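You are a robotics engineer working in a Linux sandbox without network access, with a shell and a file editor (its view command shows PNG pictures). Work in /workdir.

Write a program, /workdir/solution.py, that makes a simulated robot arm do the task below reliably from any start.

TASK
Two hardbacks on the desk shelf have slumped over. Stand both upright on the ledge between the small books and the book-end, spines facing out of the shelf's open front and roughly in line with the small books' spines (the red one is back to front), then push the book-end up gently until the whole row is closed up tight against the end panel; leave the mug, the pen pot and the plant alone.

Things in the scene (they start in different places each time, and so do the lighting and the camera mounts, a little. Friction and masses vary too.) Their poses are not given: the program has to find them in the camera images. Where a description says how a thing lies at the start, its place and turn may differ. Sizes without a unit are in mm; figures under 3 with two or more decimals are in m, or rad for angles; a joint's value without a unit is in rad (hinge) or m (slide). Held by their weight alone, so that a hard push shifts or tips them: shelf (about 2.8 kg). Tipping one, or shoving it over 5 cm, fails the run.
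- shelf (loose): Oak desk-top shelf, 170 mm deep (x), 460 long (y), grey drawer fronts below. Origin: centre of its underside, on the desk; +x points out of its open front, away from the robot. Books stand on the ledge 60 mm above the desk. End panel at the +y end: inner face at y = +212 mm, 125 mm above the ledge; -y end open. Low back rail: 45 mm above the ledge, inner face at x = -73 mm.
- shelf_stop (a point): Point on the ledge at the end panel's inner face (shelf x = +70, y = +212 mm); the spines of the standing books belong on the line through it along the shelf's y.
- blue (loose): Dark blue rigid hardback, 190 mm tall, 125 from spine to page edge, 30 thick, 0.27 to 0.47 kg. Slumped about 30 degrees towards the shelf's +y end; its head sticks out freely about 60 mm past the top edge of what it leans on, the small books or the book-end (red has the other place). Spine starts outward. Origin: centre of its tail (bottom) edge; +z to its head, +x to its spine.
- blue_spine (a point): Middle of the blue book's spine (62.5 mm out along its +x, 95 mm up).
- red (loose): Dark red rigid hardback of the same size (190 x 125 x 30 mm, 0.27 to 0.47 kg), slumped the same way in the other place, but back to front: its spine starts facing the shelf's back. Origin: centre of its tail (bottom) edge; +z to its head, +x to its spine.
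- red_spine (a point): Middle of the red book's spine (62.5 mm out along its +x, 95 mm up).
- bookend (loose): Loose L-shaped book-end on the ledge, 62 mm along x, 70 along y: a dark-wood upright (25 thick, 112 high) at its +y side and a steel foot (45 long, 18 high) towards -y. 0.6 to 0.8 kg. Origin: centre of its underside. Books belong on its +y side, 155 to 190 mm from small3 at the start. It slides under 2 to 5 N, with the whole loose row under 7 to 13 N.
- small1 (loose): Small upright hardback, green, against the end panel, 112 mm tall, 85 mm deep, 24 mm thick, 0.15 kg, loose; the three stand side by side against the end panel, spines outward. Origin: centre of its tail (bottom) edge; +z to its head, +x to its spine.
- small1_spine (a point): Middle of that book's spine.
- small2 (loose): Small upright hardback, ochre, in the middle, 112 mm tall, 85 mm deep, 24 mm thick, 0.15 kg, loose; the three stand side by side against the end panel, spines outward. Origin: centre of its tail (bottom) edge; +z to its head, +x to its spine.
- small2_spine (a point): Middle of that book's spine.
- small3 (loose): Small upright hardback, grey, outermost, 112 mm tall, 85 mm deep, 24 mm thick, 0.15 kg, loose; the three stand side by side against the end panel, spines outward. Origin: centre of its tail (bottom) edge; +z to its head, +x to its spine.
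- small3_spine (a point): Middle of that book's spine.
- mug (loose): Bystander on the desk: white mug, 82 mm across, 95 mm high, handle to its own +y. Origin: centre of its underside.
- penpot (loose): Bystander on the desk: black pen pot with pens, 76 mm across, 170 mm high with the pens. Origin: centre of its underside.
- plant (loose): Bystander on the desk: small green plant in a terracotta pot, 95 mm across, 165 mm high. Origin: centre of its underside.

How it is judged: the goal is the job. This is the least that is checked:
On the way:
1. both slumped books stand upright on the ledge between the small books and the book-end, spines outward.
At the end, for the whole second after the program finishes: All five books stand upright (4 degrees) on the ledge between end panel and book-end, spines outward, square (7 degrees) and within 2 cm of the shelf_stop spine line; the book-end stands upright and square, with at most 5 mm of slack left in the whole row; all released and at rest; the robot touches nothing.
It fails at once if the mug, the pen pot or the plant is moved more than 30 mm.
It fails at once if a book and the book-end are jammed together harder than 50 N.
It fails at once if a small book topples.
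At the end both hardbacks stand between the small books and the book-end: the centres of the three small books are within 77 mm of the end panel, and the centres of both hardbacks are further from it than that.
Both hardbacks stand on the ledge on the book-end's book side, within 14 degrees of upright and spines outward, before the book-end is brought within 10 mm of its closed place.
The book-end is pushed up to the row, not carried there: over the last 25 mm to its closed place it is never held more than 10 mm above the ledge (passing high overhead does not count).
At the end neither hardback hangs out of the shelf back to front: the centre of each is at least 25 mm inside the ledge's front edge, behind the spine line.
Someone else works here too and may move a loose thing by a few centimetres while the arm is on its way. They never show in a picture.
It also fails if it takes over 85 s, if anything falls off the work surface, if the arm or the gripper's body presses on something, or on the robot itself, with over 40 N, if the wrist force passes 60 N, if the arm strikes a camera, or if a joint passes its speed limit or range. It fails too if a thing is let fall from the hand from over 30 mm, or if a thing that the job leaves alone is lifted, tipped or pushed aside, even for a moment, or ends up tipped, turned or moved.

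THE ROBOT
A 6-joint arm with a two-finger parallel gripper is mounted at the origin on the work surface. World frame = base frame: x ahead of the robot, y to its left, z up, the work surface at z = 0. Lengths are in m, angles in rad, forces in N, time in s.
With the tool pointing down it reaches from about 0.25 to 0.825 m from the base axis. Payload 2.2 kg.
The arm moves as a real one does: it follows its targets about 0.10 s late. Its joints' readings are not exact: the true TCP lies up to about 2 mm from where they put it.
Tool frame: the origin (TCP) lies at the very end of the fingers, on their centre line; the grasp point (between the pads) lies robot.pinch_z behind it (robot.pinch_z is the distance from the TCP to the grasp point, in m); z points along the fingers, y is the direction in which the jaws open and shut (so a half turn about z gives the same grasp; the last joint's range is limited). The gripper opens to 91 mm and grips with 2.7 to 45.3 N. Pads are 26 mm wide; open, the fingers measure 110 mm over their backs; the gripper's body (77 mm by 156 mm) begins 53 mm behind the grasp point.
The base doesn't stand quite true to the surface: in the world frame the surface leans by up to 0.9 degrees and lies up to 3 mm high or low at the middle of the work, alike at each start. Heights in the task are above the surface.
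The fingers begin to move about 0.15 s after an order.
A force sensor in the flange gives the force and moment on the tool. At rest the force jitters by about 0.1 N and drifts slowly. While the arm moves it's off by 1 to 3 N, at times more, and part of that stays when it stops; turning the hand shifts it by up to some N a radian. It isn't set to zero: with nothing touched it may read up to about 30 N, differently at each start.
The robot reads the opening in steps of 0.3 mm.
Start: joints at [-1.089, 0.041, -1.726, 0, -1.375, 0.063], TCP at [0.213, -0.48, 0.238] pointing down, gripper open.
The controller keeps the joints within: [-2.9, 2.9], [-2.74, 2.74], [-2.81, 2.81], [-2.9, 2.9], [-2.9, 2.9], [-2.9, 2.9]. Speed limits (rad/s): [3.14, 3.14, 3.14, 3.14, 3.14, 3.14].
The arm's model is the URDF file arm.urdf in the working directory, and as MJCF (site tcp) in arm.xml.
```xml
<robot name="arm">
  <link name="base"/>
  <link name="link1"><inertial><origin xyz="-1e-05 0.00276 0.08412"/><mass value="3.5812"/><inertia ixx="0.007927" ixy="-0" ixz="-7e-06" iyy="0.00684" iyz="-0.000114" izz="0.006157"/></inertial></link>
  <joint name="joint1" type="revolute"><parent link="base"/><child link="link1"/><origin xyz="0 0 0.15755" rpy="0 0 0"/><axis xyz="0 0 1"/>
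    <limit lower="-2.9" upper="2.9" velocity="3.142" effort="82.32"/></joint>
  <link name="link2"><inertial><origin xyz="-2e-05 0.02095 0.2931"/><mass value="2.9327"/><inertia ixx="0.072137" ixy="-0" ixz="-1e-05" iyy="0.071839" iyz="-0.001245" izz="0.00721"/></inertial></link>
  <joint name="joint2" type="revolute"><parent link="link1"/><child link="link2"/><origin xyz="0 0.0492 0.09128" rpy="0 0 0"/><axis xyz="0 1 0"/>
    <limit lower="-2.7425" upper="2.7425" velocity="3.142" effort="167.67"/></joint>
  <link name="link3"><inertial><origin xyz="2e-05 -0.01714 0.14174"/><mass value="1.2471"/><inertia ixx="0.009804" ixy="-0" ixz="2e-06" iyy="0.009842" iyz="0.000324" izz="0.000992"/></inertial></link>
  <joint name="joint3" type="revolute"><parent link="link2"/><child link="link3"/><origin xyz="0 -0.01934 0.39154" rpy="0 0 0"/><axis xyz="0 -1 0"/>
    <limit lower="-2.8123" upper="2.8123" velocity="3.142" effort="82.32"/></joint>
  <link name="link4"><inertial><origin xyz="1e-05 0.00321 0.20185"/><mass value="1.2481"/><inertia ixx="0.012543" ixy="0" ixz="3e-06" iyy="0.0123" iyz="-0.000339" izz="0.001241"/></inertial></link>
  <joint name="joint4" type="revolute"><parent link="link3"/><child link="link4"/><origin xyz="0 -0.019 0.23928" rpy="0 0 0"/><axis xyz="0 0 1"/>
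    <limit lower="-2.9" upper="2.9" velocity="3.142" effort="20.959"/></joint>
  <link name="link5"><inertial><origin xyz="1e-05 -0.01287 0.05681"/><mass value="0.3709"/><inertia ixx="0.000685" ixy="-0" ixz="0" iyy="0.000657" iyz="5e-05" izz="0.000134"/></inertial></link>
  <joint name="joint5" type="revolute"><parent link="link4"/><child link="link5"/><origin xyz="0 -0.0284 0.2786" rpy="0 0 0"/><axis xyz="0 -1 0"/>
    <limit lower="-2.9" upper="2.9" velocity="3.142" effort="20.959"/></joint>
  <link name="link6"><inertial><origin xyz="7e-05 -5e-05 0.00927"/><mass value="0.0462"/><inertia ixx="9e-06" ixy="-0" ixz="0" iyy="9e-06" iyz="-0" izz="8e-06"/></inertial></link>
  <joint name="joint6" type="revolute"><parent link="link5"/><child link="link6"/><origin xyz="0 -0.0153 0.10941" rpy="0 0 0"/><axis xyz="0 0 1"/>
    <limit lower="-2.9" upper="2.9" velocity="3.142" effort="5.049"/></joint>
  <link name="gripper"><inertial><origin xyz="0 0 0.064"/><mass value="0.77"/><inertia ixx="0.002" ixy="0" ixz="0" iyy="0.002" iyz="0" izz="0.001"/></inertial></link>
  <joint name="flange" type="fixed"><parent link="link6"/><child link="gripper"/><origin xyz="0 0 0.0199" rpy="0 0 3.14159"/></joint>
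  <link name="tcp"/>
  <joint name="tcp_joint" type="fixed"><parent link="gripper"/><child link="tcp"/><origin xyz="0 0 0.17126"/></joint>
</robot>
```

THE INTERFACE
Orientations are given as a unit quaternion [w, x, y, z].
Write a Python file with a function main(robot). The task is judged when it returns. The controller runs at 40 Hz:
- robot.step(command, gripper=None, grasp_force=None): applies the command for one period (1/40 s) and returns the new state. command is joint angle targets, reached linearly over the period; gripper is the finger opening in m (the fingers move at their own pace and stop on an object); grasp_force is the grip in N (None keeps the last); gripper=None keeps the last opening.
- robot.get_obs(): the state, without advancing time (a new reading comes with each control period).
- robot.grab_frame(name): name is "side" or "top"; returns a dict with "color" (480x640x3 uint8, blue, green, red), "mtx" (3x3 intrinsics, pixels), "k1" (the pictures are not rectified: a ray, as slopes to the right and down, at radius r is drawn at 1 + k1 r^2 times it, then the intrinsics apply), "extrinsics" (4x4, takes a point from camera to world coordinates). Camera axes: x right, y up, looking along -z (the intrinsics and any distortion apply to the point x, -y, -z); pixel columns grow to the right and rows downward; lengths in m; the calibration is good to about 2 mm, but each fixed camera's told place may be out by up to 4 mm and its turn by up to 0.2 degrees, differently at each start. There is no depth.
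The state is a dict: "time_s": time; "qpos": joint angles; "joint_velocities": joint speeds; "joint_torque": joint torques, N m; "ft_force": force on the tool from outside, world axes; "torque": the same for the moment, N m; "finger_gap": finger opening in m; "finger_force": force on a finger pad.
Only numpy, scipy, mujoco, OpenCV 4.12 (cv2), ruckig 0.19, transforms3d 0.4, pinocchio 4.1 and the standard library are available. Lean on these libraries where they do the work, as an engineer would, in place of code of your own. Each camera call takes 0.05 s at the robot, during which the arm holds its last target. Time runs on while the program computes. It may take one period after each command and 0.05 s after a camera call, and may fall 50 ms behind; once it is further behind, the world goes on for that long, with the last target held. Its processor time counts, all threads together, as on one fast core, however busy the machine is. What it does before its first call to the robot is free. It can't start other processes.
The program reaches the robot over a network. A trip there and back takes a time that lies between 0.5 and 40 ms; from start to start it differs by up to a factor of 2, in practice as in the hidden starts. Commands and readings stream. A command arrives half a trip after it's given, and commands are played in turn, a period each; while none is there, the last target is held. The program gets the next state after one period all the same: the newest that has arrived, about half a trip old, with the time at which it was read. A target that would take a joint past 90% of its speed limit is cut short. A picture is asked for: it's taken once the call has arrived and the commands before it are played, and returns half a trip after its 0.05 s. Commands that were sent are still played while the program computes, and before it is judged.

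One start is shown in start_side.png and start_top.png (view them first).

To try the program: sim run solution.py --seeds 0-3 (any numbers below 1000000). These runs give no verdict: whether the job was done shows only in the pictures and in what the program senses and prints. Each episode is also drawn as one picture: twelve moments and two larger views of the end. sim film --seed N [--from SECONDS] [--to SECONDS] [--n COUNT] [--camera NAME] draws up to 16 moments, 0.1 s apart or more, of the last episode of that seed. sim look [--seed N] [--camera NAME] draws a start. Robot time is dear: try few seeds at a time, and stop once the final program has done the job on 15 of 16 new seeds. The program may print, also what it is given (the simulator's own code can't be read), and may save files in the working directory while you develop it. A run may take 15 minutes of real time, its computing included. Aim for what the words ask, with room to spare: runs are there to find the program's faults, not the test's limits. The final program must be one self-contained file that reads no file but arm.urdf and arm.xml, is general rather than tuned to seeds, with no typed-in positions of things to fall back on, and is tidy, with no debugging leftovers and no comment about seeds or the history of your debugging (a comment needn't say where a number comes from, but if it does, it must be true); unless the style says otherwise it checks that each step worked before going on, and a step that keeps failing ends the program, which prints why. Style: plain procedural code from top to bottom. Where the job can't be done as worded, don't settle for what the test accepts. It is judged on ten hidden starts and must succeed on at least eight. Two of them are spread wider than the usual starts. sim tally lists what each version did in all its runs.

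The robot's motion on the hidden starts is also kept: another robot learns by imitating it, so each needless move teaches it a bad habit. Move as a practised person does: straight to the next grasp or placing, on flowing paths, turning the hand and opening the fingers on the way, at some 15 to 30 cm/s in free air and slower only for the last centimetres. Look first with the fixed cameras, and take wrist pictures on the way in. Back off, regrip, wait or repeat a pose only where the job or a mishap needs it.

```bash
cd /workdir; ls -la; cat arm.xml; sim --help; nproc
```

View /workdir/start_side.png

View /workdir/start_top.png

```text
total 896
drwxr-xr-x  3 agent agent   4096 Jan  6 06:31 .
drwxr-xr-x 23 root  root    4096 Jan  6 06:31 ..
-rw-r--r--  1 agent agent   3023 Jan  1  1970 arm.urdf
-rw-r--r--  1 agent agent   2060 Jan  1  1970 arm.xml
drwxr-xr-x  2 agent agent   4096 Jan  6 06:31 pics
-rw-r--r--  1 agent agent 497440 Jan  1  1970 start_side.png
-rw-r--r--  1 agent agent 396214 Jan  1  1970 start_top.png
<mujoco model="arm">
  <compiler angle="radian" eulerseq="XYZ"/>
  <worldbody>
    <body name="link1" pos="0 0 0.15755" euler="0 0 0">
      <joint name="joint1" axis="0 0 1" range="-2.9 2.9" armature="1.78"/>
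      <inertial pos="-1e-05 0.00276 0.08412" mass="3.5812" fullinertia="0.007927 0.00684 0.006157 -0 -7e-06 -0.000114"/>
      <body name="link2" pos="0 0.0492 0.09128" euler="0 0 0">
        <joint name="joint2" axis="0 1 0" range="-2.7425 2.7425" armature="4.34"/>
        <inertial pos="-2e-05 0.02095 0.2931" mass="2.9327" fullinertia="0.072137 0.071839 0.00721 -0 -1e-05 -0.001245"/>
        <body name="link3" pos="0 -0.01934 0.39154" euler="0 0 0">
          <joint name="joint3" axis="0 -1 0" range="-2.8123 2.8123" armature="1.6"/>
          <inertial pos="2e-05 -0.01714 0.14174" mass="1.2471" fullinertia="0.009804 0.009842 0.000992 -0 2e-06 0.000324"/>
          <body name="link4" pos="0 -0.019 0.23928" euler="0 0 0">
            <joint name="joint4" axis="0 0 1" range="-2.9 2.9" armature="0.279"/>
            <inertial pos="1e-05 0.00321 0.20185" mass="1.2481" fullinertia="0.012543 0.0123 0.001241 0 3e-06 -0.000339"/>
            <body name="link5" pos="0 -0.0284 0.2786" euler="0 0 0">
              <joint name="joint5" axis="0 -1 0" range="-2.9 2.9" armature="0.121"/>
              <inertial pos="1e-05 -0.01287 0.05681" mass="0.3709" fullinertia="0.000685 0.000657 0.000134 -0 0 5e-05"/>
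              <body name="link6" pos="0 -0.0153 0.10941" euler="0 0 0">
                <joint name="joint6" axis="0 0 1" range="-2.9 2.9" armature="0.0127"/>
                <inertial pos="7e-05 -5e-05 0.00927" mass="0.0462" fullinertia="9e-06 9e-06 8e-06 -0 0 -0"/>
                <body name="gripper" pos="0 0 0.0199" euler="0 0 3.14159">
                  <inertial pos="0 0 0.064" mass="0.77" diaginertia="0.002 0.002 0.001"/>
                  <site name="tcp" pos="0 0 0.17126"/>
                </body>
              </body>
            </body>
          </body>
        </body>
      </body>
    </body>
  </worldbody>
</mujoco>usage: sim [-h] {run,look,film,tally} ...

positional arguments:
  {run,look,film,tally}

options:
  -h, --help            show this help message and exit
4
```

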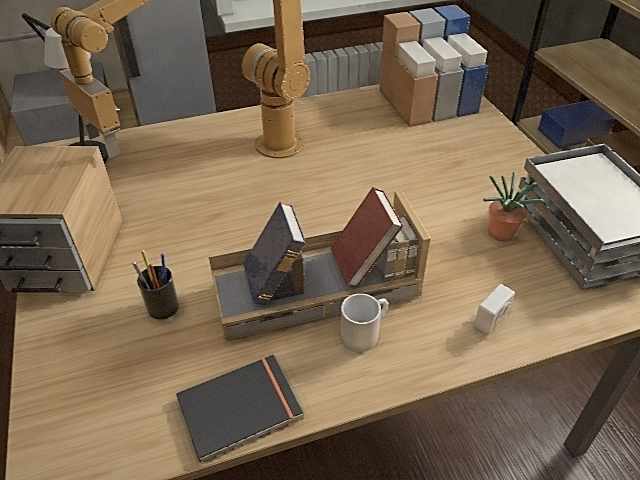

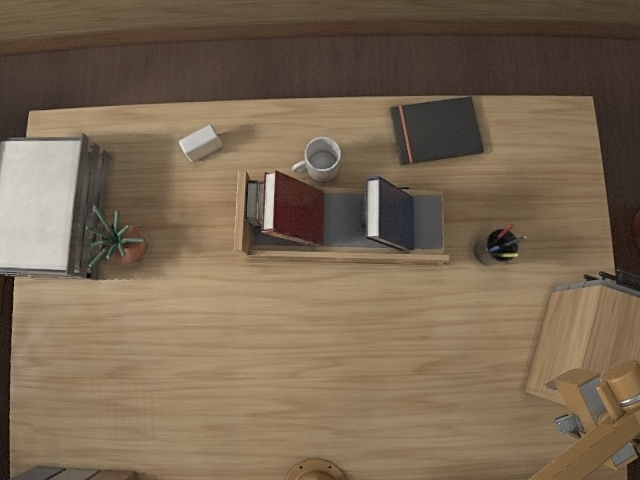

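```bash
cd /workdir; for c in run look film tally; do sim $c --help; done; ls pics; cat arm.urdf | head -5; python3 -c "import sys;print(sys.version)"; python3 -c "import mujoco;print(mujoco.__version__)"; python3 -c "import matplotlib"
```

```text
usage: sim run [-h] [--seeds SEEDS] [--film] program

positional arguments:
  program

options:
  -h, --help     show this help message and exit
  --seeds SEEDS
  --film
usage: sim look [-h] [--seed SEED] [--camera CAMERA]

options:
  -h, --help       show this help message and exit
  --seed SEED
  --camera CAMERA
usage: sim film [-h] [--seed SEED] [--from START] [--to STOP] [--n N]
                [--camera CAMERA]

options:
  -h, --help       show this help message and exit
  --seed SEED
  --from START
  --to STOP
  --n N
  --camera CAMERA
usage: sim tally [-h] [program]

positional arguments:
  program

options:
  -h, --help  show this help message and exit
<robot name="arm">
  <link name="base"/>
  <link name="link1"><inertial><origin xyz="-1e-05 0.00276 0.08412"/><mass value="3.5812"/><inertia ixx="0.007927" ixy="-0" ixz="-7e-06" iyy="0.00684" iyz="-0.000114" izz="0.006157"/></inertial></link>
  <joint name="joint1" type="revolute"><parent link="base"/><child link="link1"/><origin xyz="0 0 0.15755" rpy="0 0 0"/><axis xyz="0 0 1"/>
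    <limit lower="-2.9" upper="2.9" velocity="3.142" effort="82.32"/></joint>
3.13.15 (main, Aug  5 2026, 12:25:43) [GCC 15.3.0]
3.10.0
Traceback (most recent call last):
  File "<string>", line 1, in <module>
    import matplotlib
ModuleNotFoundError: No module named 'matplotlib'
```

```bash
cd /workdir; mkdir -p data; cat > cap.py <<'E'
import pickle, time, os, numpy as np
def main(robot):
    o=robot.get_obs()
    fr={n:[robot.grab_frame(n) for _ in range(2)] for n in ("side","top")}
    print(o, robot.pinch_z, [a for a in dir(robot) if not a.startswith('_')])
    for n in fr: print(n,{k:v for k,v in fr[n][0].items() if k!='color'})
    i=len(os.listdir('data'))
    pickle.dump(fr,open('data/%d.pkl'%time.time_ns(),'wb'))
E
time sim run cap.py --seeds 0-1; ls data pics
```

```text
seed 0: ran (1.52 s)
  peaks (forces smoothed over 0.04 s; joint_speed as a share of its limit): {'wrist_N': 0.02, 'joint_speed': 0.0}
  printed:
    {'time_s': 0.0, 'qpos': array([-1.08941049e+00,  4.16136239e-02, -1.72703320e+00,  1.38954973e-04,
           -1.37460013e+00,  6.25622041e-02]), 'joint_velocities': array([ 0.00086743, -0.00046764, -0.00198931, -0.00053083, -0.00121474,
           -0.00016206]), 'joint_torque': array([-3.79748644e-02, -1.95933462e+01,  1.28067884e+01, -4.69418039e-01,
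           -4.41770664e-03,  3.69826961e-03]), 'ft_force': array([  5.23116853,   9.83065432, -16.45207853]), 'torque': array([ 0.31262688, -0.02349419,  0.08655535]), 'finger_force': 0.0, 'finger_gap': 0.091296} 0.0115 ['IKError', 'get_obs', 'grab_frame', 'pinch_z', 'step']
    side {'mtx': array([[580.52832907,   0.        , 324.05936293],
           [  0.        , 580.52832907, 234.5065321 ],
           [  0.        ,   0.        ,   1.        ]]), 'k1': -0.002412712906583495, 'extrinsics': array([[ 0.34192833, -0.64536013,  0.68307783,  1.4613162 ],
           [ 0.93952681,  0.21980408, -0.26263193, -0.37569817],
           [ 0.01934888,  0.73157124,  0.68149039,  0.99775871],
           [ 0.        ,  0.        ,  0.        ,  1.        ]])}
    top {'mtx': array([[521.49030155,   0.        , 314.26399765],
           [  0.        , 521.49030155, 232.57175334],
           [  0.        ,   0.        ,   1.        ]]), 'k1': -0.12917841239799158, 'extrinsics': array([[-0.00589053,  0.98555993, -0.16922446,  0.38196153],
           [-0.99995449, -0.00707551, -0.00640024, -0.04389162],
           [-0.00750517,  0.16917906,  0.98555676,  1.23717915],
           [ 0.        ,  0.        ,  0.        ,  1.        ]])}
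seed 1: ran (1.54 s)
  peaks (forces smoothed over 0.04 s; joint_speed as a share of its limit): {'wrist_N': 0.02, 'joint_speed': 0.0}
  printed:
    {'time_s': 0.0, 'qpos': array([-1.08939279e+00,  4.16298458e-02, -1.72705788e+00,  1.21335738e-04,
           -1.37459513e+00,  6.26090238e-02]), 'joint_velocities': array([-0.00031722,  0.00036746, -0.00173665,  0.00011085,  0.00208177,
            0.0013327 ]), 'joint_torque': array([-3.59494068e-02, -1.96055941e+01,  1.28114112e+01, -4.68030946e-01,
            5.90357427e-03,  8.66008666e-03]), 'ft_force': array([ 1.40215787, -9.53131016, -4.24669334]), 'torque': array([0.03244172, 0.00941533, 0.00694748]), 'finger_force': 0.0, 'finger_gap': 0.091296} 0.0115 ['IKError', 'get_obs', 'grab_frame', 'pinch_z', 'step']
    side {'mtx': array([[580.52832907,   0.        , 324.05936293],
           [  0.        , 580.52832907, 234.5065321 ],
           [  0.        ,   0.        ,   1.        ]]), 'k1': -0.002412712906583495, 'extrinsics': array([[ 0.36807665, -0.63627009,  0.67799702,  1.46086817],
           [ 0.9297237 ,  0.26091868, -0.25987552, -0.36129587],
           [-0.01155107,  0.72600401,  0.68759345,  1.01207468],
           [ 0.        ,  0.        ,  0.        ,  1.        ]])}
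    top {'mtx': array([[521.49030155,   0.        , 314.26399765],
           [  0.        , 521.49030155, 232.57175334],
           [  0.        ,   0.        ,   1.        ]]), 'k1': -0.12917841239799158, 'extrinsics': array([[-0.01995779,  0.98393247, -0.17742202,  0.36699453],
           [-0.99972322, -0.02185043, -0.00871979, -0.03428851],
           [-0.01245643,  0.17719889,  0.98409623,  1.25996145],
           [ 0.        ,  0.        ,  0.        ,  1.        ]])}
2 run
data:
1799217121163247168.pkl
1799217121218053650.pkl

pics:

real	0m6.099s
user	0m0.046s
sys	0m0.009s
```

```bash
cd /workdir; rm data/*; cat > cap.py <<'E'
import pickle, time, os, numpy as np
def main(robot):
    fr={n:[robot.grab_frame(n) for _ in range(2)] for n in ("side","top")}
    pickle.dump(fr,open('data/%d.pkl'%time.time_ns(),'wb'))
E
for s in $(seq 0 23); do sim run cap.py --seeds $s >/dev/null; mv data/17*.pkl data/s$s.pk; done; ls data pics
cat > mont.py <<'E'
import pickle,cv2,numpy as np
for n in ('top','side'):
  for k in range(2):
    ims=[]
    for s in range(12*k,12*k+12):
        im=pickle.load(open(f'data/s{s}.pk','rb'))[n][0]['color']
        im=(im[90:360,130:530] if n=='top' else im[140:410,120:520]).copy()
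        cv2.putText(im,str(s),(5,20),0,.7,(0,255,255),2);ims.append(im)
    cv2.imwrite(f'm_{n}{k}.png',np.vstack([np.hstack(ims[i*4:i*4+4]) for i in range(3)]))
E
python3 mont.py
```

View /workdir/m_top0.png

View /workdir/m_side0.png

```text
data:
s0.pk
s1.pk
s10.pk
s11.pk
s12.pk
s13.pk
s14.pk
s15.pk
s16.pk
s17.pk
s18.pk
s19.pk
s2.pk
s20.pk
s21.pk
s22.pk
s23.pk
s3.pk
s4.pk
s5.pk
s6.pk
s7.pk
s8.pk
s9.pk

pics:
```

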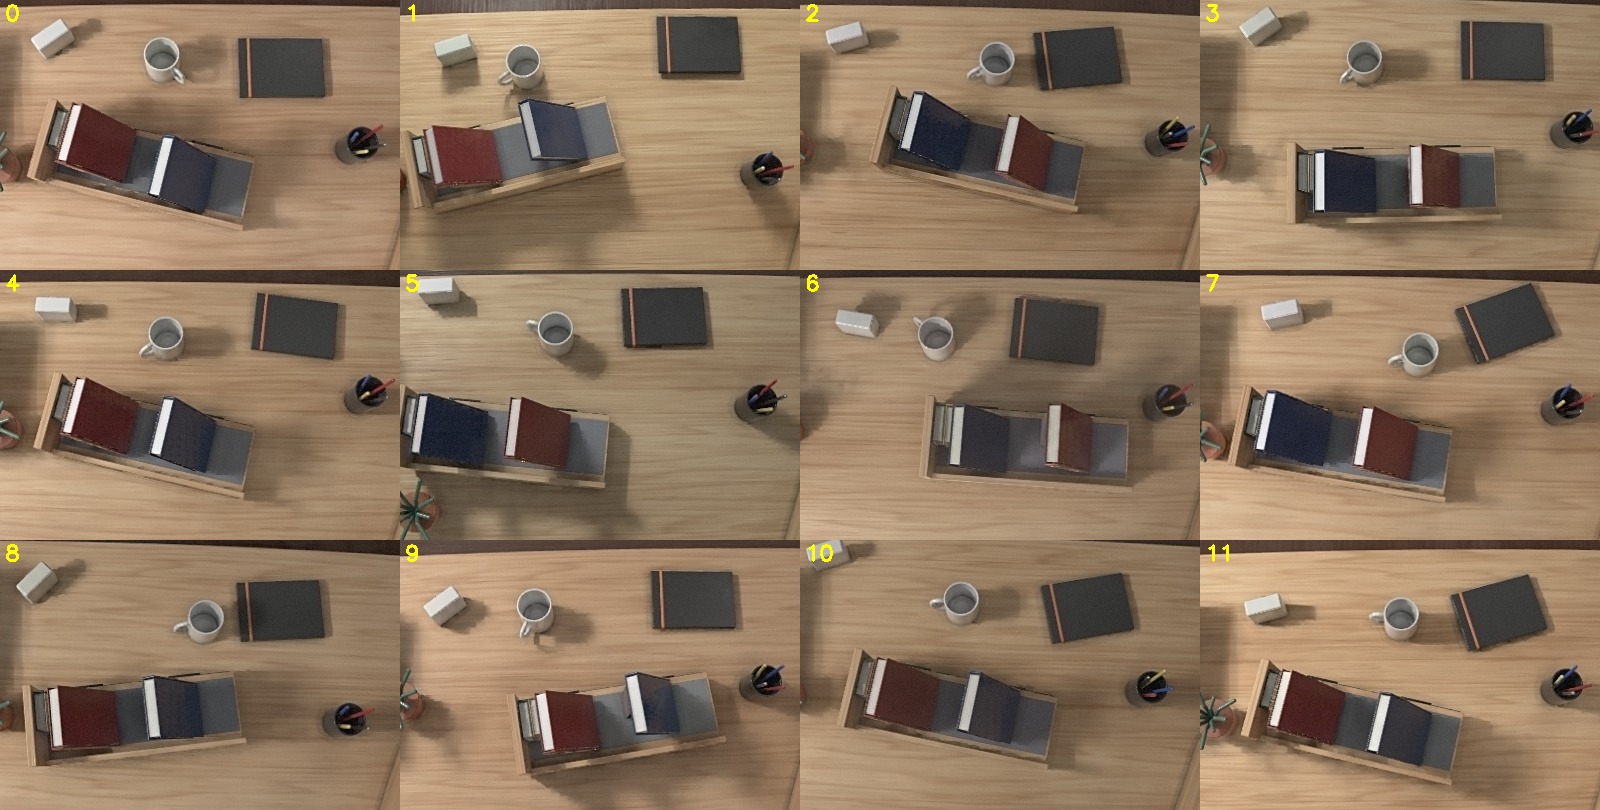

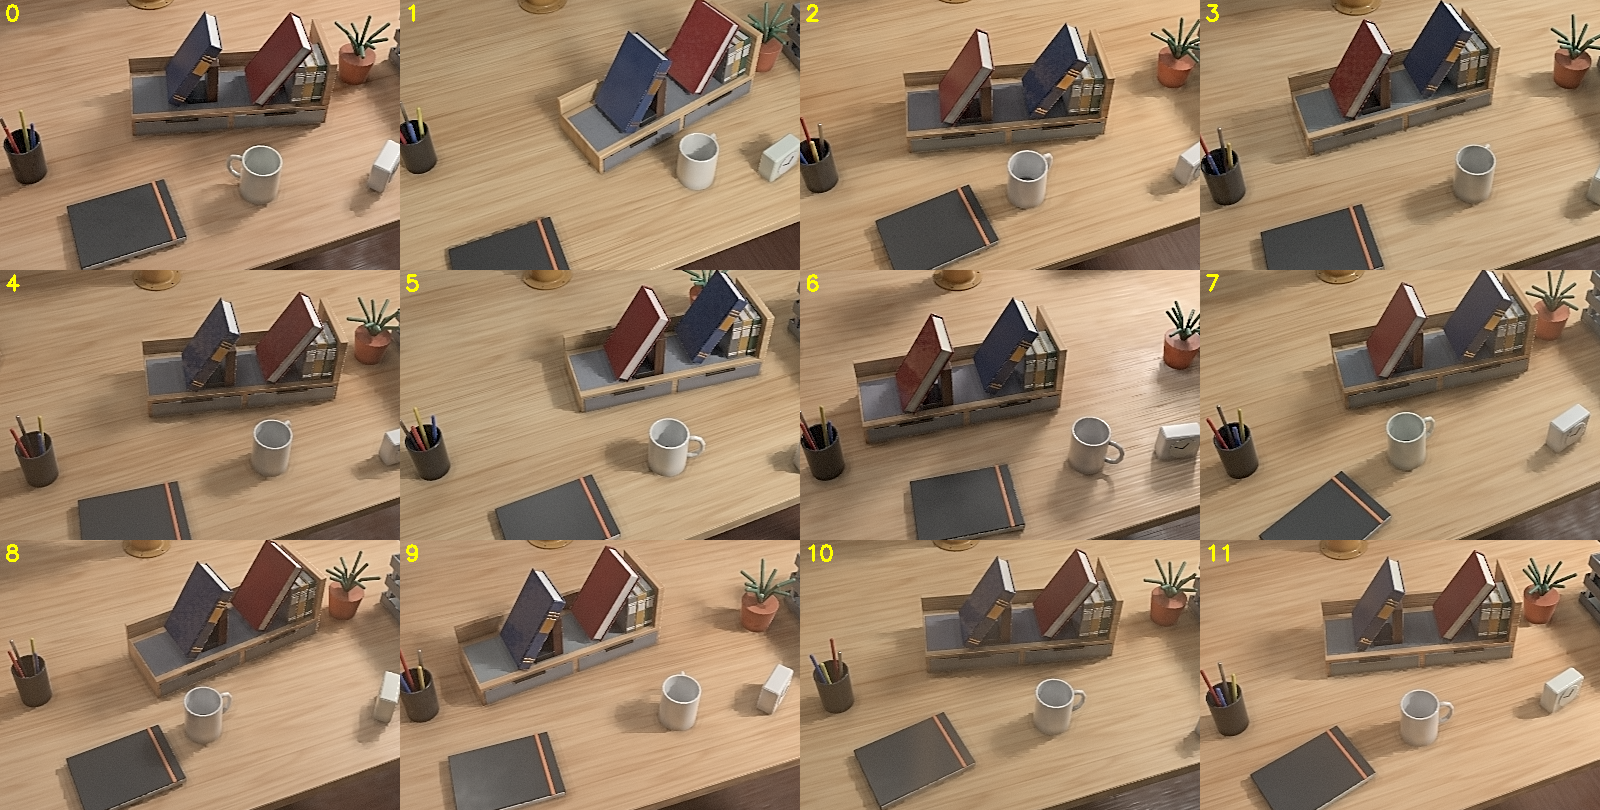

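```bash
cd /workdir; cat > zoom.py <<'E'
import pickle,cv2,numpy as np,sys
s=int(sys.argv[1]);fr=pickle.load(open(f'data/s{s}.pk','rb'))
def z(n,x,y,w=260,h=160,k=6):
    im=np.mean([f['color'] for f in fr[n]],0).astype(np.uint8)
    return cv2.resize(im[y:y+h,x:x+w],None,fx=k,fy=k,interpolation=cv2.INTER_CUBIC)
cv2.imwrite('z1.png',z('side',int(sys.argv[2]),int(sys.argv[3])))
cv2.imwrite('z2.png',z('top',int(sys.argv[4]),int(sys.argv[5])))
a,b=[f['color'].astype(float) for f in fr['top']];print((a-b).std())
E
python3 zoom.py 3 190 130 190 190; sim look --seed 3 --camera foo
```

View /workdir/z1.png

View /workdir/z2.png

```text
3.1057207368485424
refused: cameras: side, top
```

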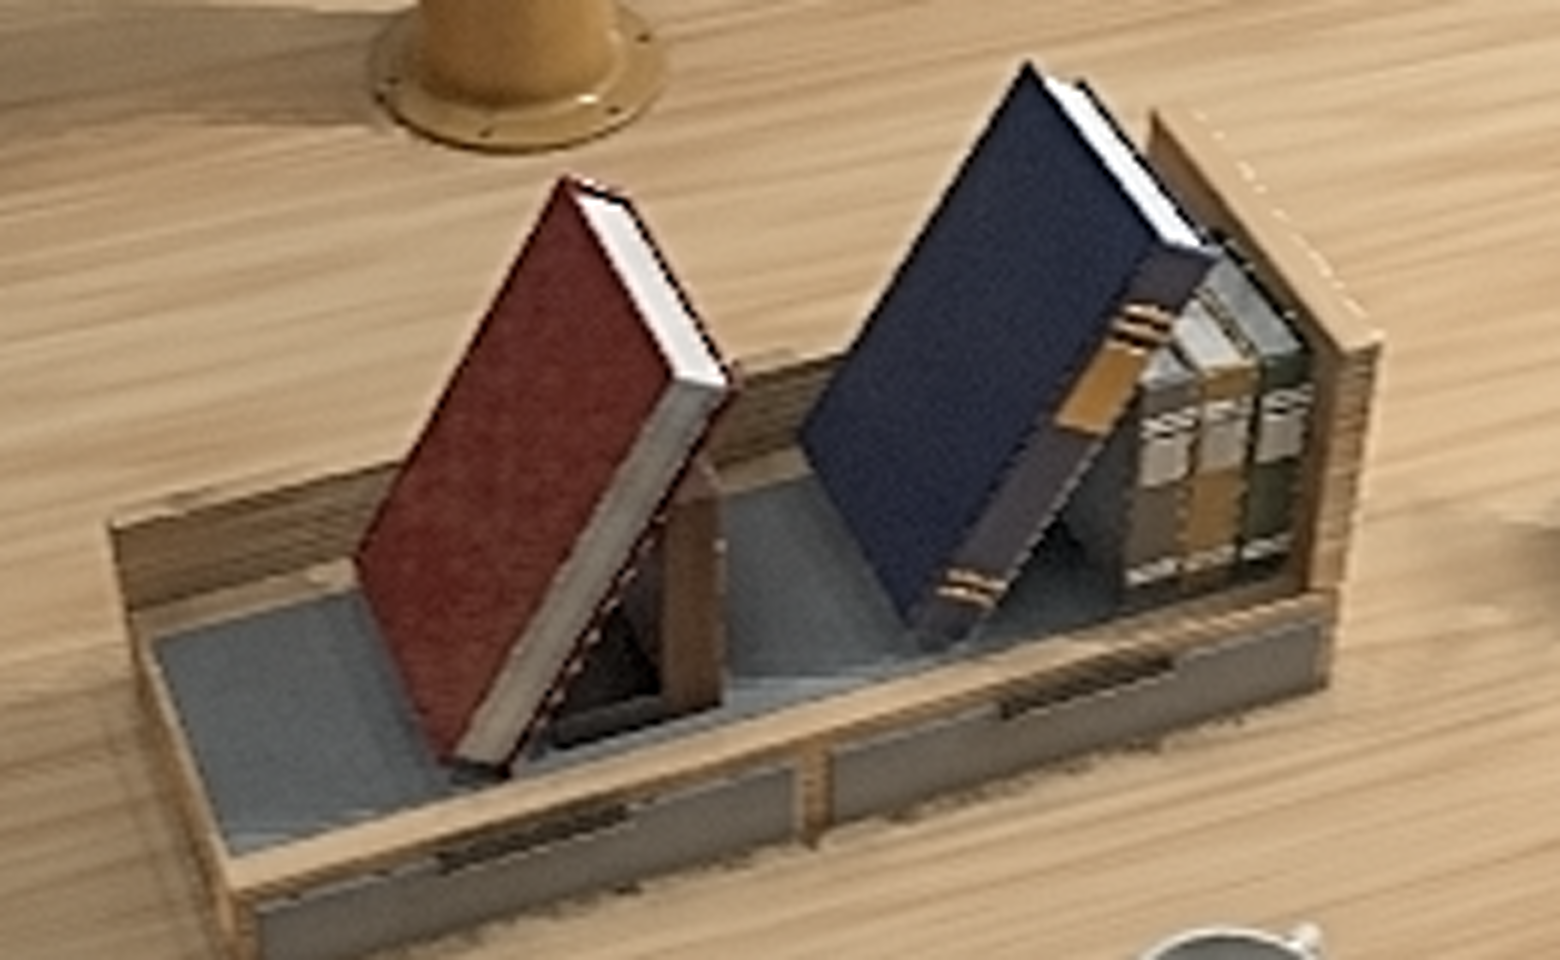

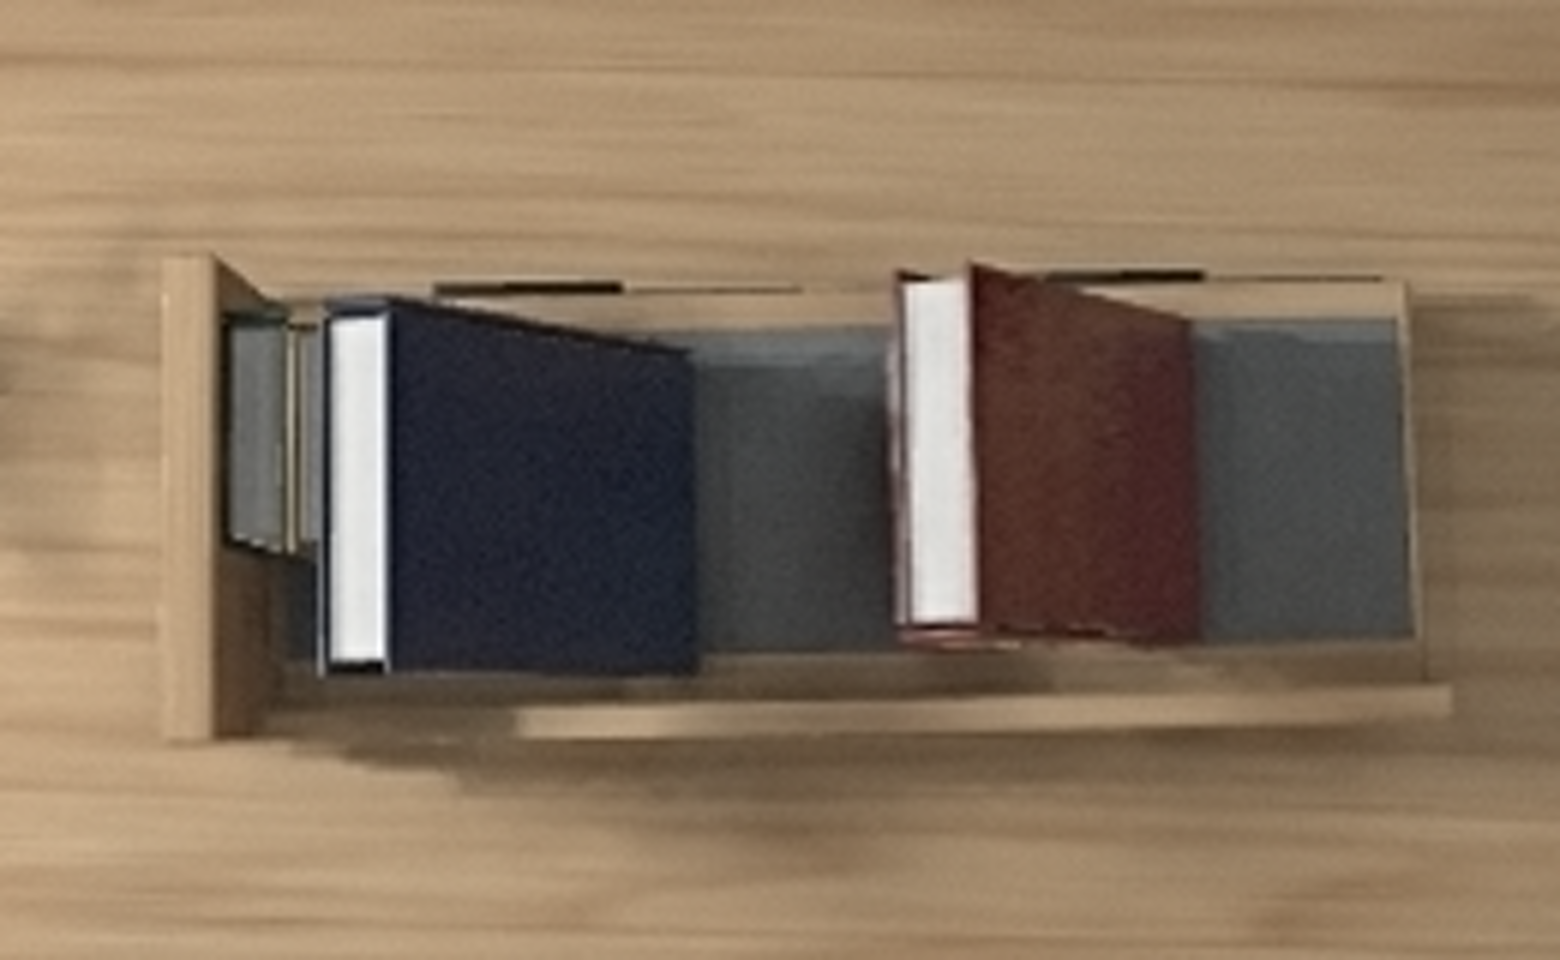

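```bash
cd /workdir; cat > kin.py <<'E'
import numpy as np, mujoco
from scipy.spatial.transform import Rotation as Rot
m=mujoco.MjModel.from_xml_path('arm.xml');d=mujoco.MjData(m)
def fk(q):
    d.qpos[:]=q;mujoco.mj_kinematics(m,d);return d.site_xpos[0].copy(),d.site_xmat[0].reshape(3,3).copy()
def ik(p,R,q):
    q=np.array(q,float);J=np.zeros((6,6))
    for i in range(60):
        a,B=fk(q);e=np.r_[p-a,Rot.from_matrix(R@B.T).as_rotvec()]
        if abs(e).max()<1e-5:return q
        mujoco.mj_comPos(m,d);mujoco.mj_jacSite(m,d,J[:3],J[3:],0)
        dq=np.linalg.solve(J.T@J+1e-5*np.eye(6),J.T@e);q+=dq/max(1,abs(dq).max()/.4)
    return q*np.nan
if __name__=='__main__':
  print(fk([-1.089,0.041,-1.726,0,-1.375,0.063]));print(fk([0,0.041,-1.726,0,-1.375,0]))
  R0=np.diag([1,-1,-1.]) if fk([0,0.041,-1.726,0,-1.375,0])[1][0,0]>0 else np.diag([-1,1,-1.])
  q0=[0,.3,-1.5,0,-1.3,0]
  E=lambda s,a:Rot.from_euler(s,a,degrees=True).as_matrix()
  for name,hy,py in(('A',.147,.122),('B',-.05,.075)):
   for sx in(.52,.64):
    print(name,sx)
    for yaw in range(-20,21,4):
      S=E('z',yaw);o=np.array([sx,0,.06]);row=[]
      for phi in(0,-12,12,-24,24):
        Rp=S@E('x',-30)@E('y',phi)@R0;Rl=S@E('y',-phi)@R0
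        a=ik(o+S@[0,hy,.155]+.0115*Rp[:,2],Rp,q0)[5];b=ik(o+S@[.007,py,.17]+.0115*Rl[:,2],Rl,q0)[5]
        row.append('%5.2f %5.2f%s'%(a,b,'*' if max(abs(a),abs(b))>.28 else ' '))
      print('%4d'%yaw,' | '.join(row))
E
python3 kin.py; python3 - <<'E'
import pickle,cv2,numpy as np
fr=pickle.load(open('/workdir/data/s3.pk','rb'))
a=cv2.resize(fr['side'][0]['color'][0:180,20:180],None,fx=5,fy=5,interpolation=cv2.INTER_CUBIC)
b=cv2.resize(fr['top'][0]['color'][300:480,480:640],None,fx=5,fy=5,interpolation=cv2.INTER_CUBIC)
cv2.imwrite('/workdir/z1.png',np.hstack([a,b]))
E
```

View /workdir/z1.png

```text
(array([ 0.21364495, -0.47945187,  0.2385117 ]), array([[ 4.06663483e-01, -9.13578008e-01, -1.88752819e-04],
       [-9.13577937e-01, -4.06663526e-01,  3.60975709e-04],
       [-4.06538355e-04,  2.56447718e-05, -9.99999917e-01]]))
(array([ 0.52387002, -0.03284   ,  0.2385117 ]), array([[ 9.99999917e-01,  2.65358957e-06, -4.07346399e-04],
       [ 2.65358979e-06, -1.00000000e+00,  0.00000000e+00],
       [-4.07346399e-04, -1.08093025e-09, -9.99999917e-01]]))
A 0.52
 -20  0.84  0.60* |  0.92  0.53* |  0.80  0.71* |  1.02  0.50* |  0.79  0.89*
 -16  0.81  0.54* |  0.88  0.48* |  0.76  0.64* |  0.99  0.45* |  0.74  0.81*
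 -12  0.77  0.48* |  0.84  0.42* |  0.72  0.57* |  0.96  0.40* |  0.70  0.73*
  -8  0.73  0.42* |  0.81  0.37* |  0.68  0.50* |  0.92  0.34* |  0.66  0.64*
  -4  0.69  0.35* |  0.77  0.31* |  0.64  0.42* |  0.88  0.29* |  0.61  0.55*
   0  0.65  0.29* |  0.73  0.25* |  0.60  0.35* |  0.84  0.24* |  0.57  0.45*
   4  0.61  0.22* |  0.69  0.20* |  0.56  0.27* |  0.80  0.18* |  0.53  0.35*
   8  0.57  0.16* |  0.64  0.14* |  0.52  0.19* |  0.75  0.13* |  0.49  0.25*
  12  0.52  0.09* |  0.59  0.08* |  0.48  0.11* |  0.70  0.07* |  0.45  0.15*
  16  0.48  0.02* |  0.54  0.02* |  0.44  0.03* |  0.64  0.02* |  0.41  0.04*
  20  0.43 -0.05* |  0.49 -0.04* |  0.39 -0.06* |  0.57 -0.04* |  0.37 -0.07*
A 0.64
 -20  0.73  0.56* |  0.80  0.52* |  0.70  0.64* |  0.90  0.51* |  0.69  0.79*
 -16  0.69  0.49* |  0.76  0.46* |  0.65  0.57* |  0.87  0.45* |  0.64  0.71*
 -12  0.65  0.43* |  0.73  0.40* |  0.61  0.50* |  0.84  0.39* |  0.60  0.63*
  -8  0.62  0.37* |  0.69  0.34* |  0.57  0.43* |  0.80  0.33* |  0.55  0.54*
  -4  0.58  0.30* |  0.65  0.28* |  0.53  0.36* |  0.77  0.27* |  0.50  0.45*
   0  0.54  0.24* |  0.61  0.22* |  0.49  0.28* |  0.73  0.21* |  0.46  0.36*
   4  0.50  0.17* |  0.57  0.15* |  0.45  0.20* |  0.68  0.15* |  0.42  0.26*
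   8  0.45  0.10* |  0.53  0.09* |  0.41  0.12* |  0.64  0.09* |  0.37  0.16*
  12  0.41  0.03* |  0.48  0.03* |  0.36  0.04* |  0.59  0.03* |  0.33  0.05*
  16  0.37 -0.03* |  0.43 -0.03* |  0.32 -0.04* |  0.53 -0.03* |  0.29 -0.05*
  20  0.32 -0.10* |  0.38 -0.09* |  0.28 -0.12* |  0.46 -0.09* |  0.25 -0.16 
B 0.52
 -20  0.66  0.53* |  0.74  0.47* |  0.60  0.63* |  0.85  0.44* |  0.57  0.80*
 -16  0.60  0.47* |  0.68  0.41* |  0.55  0.56* |  0.79  0.38* |  0.52  0.71*
 -12  0.55  0.40* |  0.62  0.35* |  0.50  0.48* |  0.73  0.33* |  0.47  0.62*
  -8  0.50  0.34* |  0.57  0.30* |  0.45  0.41* |  0.66  0.27* |  0.42  0.52*
  -4  0.44  0.27* |  0.51  0.24* |  0.40  0.33* |  0.60  0.22* |  0.37  0.43*
   0  0.39  0.20* |  0.44  0.18* |  0.35  0.25* |  0.52  0.16* |  0.33  0.32*
   4  0.33  0.14* |  0.38  0.12* |  0.30  0.17* |  0.45  0.11* |  0.28  0.22 
   8  0.28  0.07  |  0.32  0.06* |  0.25  0.08  |  0.37  0.05* |  0.23  0.11 
  12  0.22 -0.00  |  0.25 -0.00  |  0.20 -0.00  |  0.28 -0.00  |  0.19 -0.00 
  16  0.16 -0.07  |  0.17 -0.06  |  0.15 -0.09  |  0.18 -0.06  |  0.14 -0.11 
  20  0.11 -0.14  |  0.10 -0.12  |  0.10 -0.17  |  0.08 -0.11  |  0.10 -0.22 
B 0.64
 -20  0.59  0.50* |  0.67  0.46* |  0.54  0.58* |  0.79  0.45* |  0.52  0.72*
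 -16  0.54  0.43* |  0.62  0.40* |  0.49  0.51* |  0.73  0.39* |  0.46  0.64*
 -12  0.49  0.37* |  0.56  0.34* |  0.44  0.43* |  0.67  0.33* |  0.41  0.55*
  -8  0.43  0.30* |  0.50  0.27* |  0.39  0.35* |  0.61  0.27* |  0.35  0.45*
  -4  0.38  0.23* |  0.45  0.21* |  0.33  0.28* |  0.55  0.21* |  0.30  0.35*
   0  0.33  0.17* |  0.39  0.15* |  0.28  0.20* |  0.48  0.15* |  0.25  0.25 
   4  0.27  0.10  |  0.33  0.09* |  0.23  0.12  |  0.41  0.09* |  0.20  0.15 
   8  0.22  0.03  |  0.26  0.03  |  0.18  0.03  |  0.33  0.03* |  0.15  0.05 
  12  0.16 -0.04  |  0.20 -0.04  |  0.13 -0.05  |  0.25 -0.03  |  0.11 -0.06 
  16  0.10 -0.11  |  0.13 -0.10  |  0.08 -0.13  |  0.16 -0.10  |  0.06 -0.17 
  20  0.04 -0.18  |  0.05 -0.16  |  0.03 -0.21  |  0.06 -0.16  |  0.01 -0.28
```

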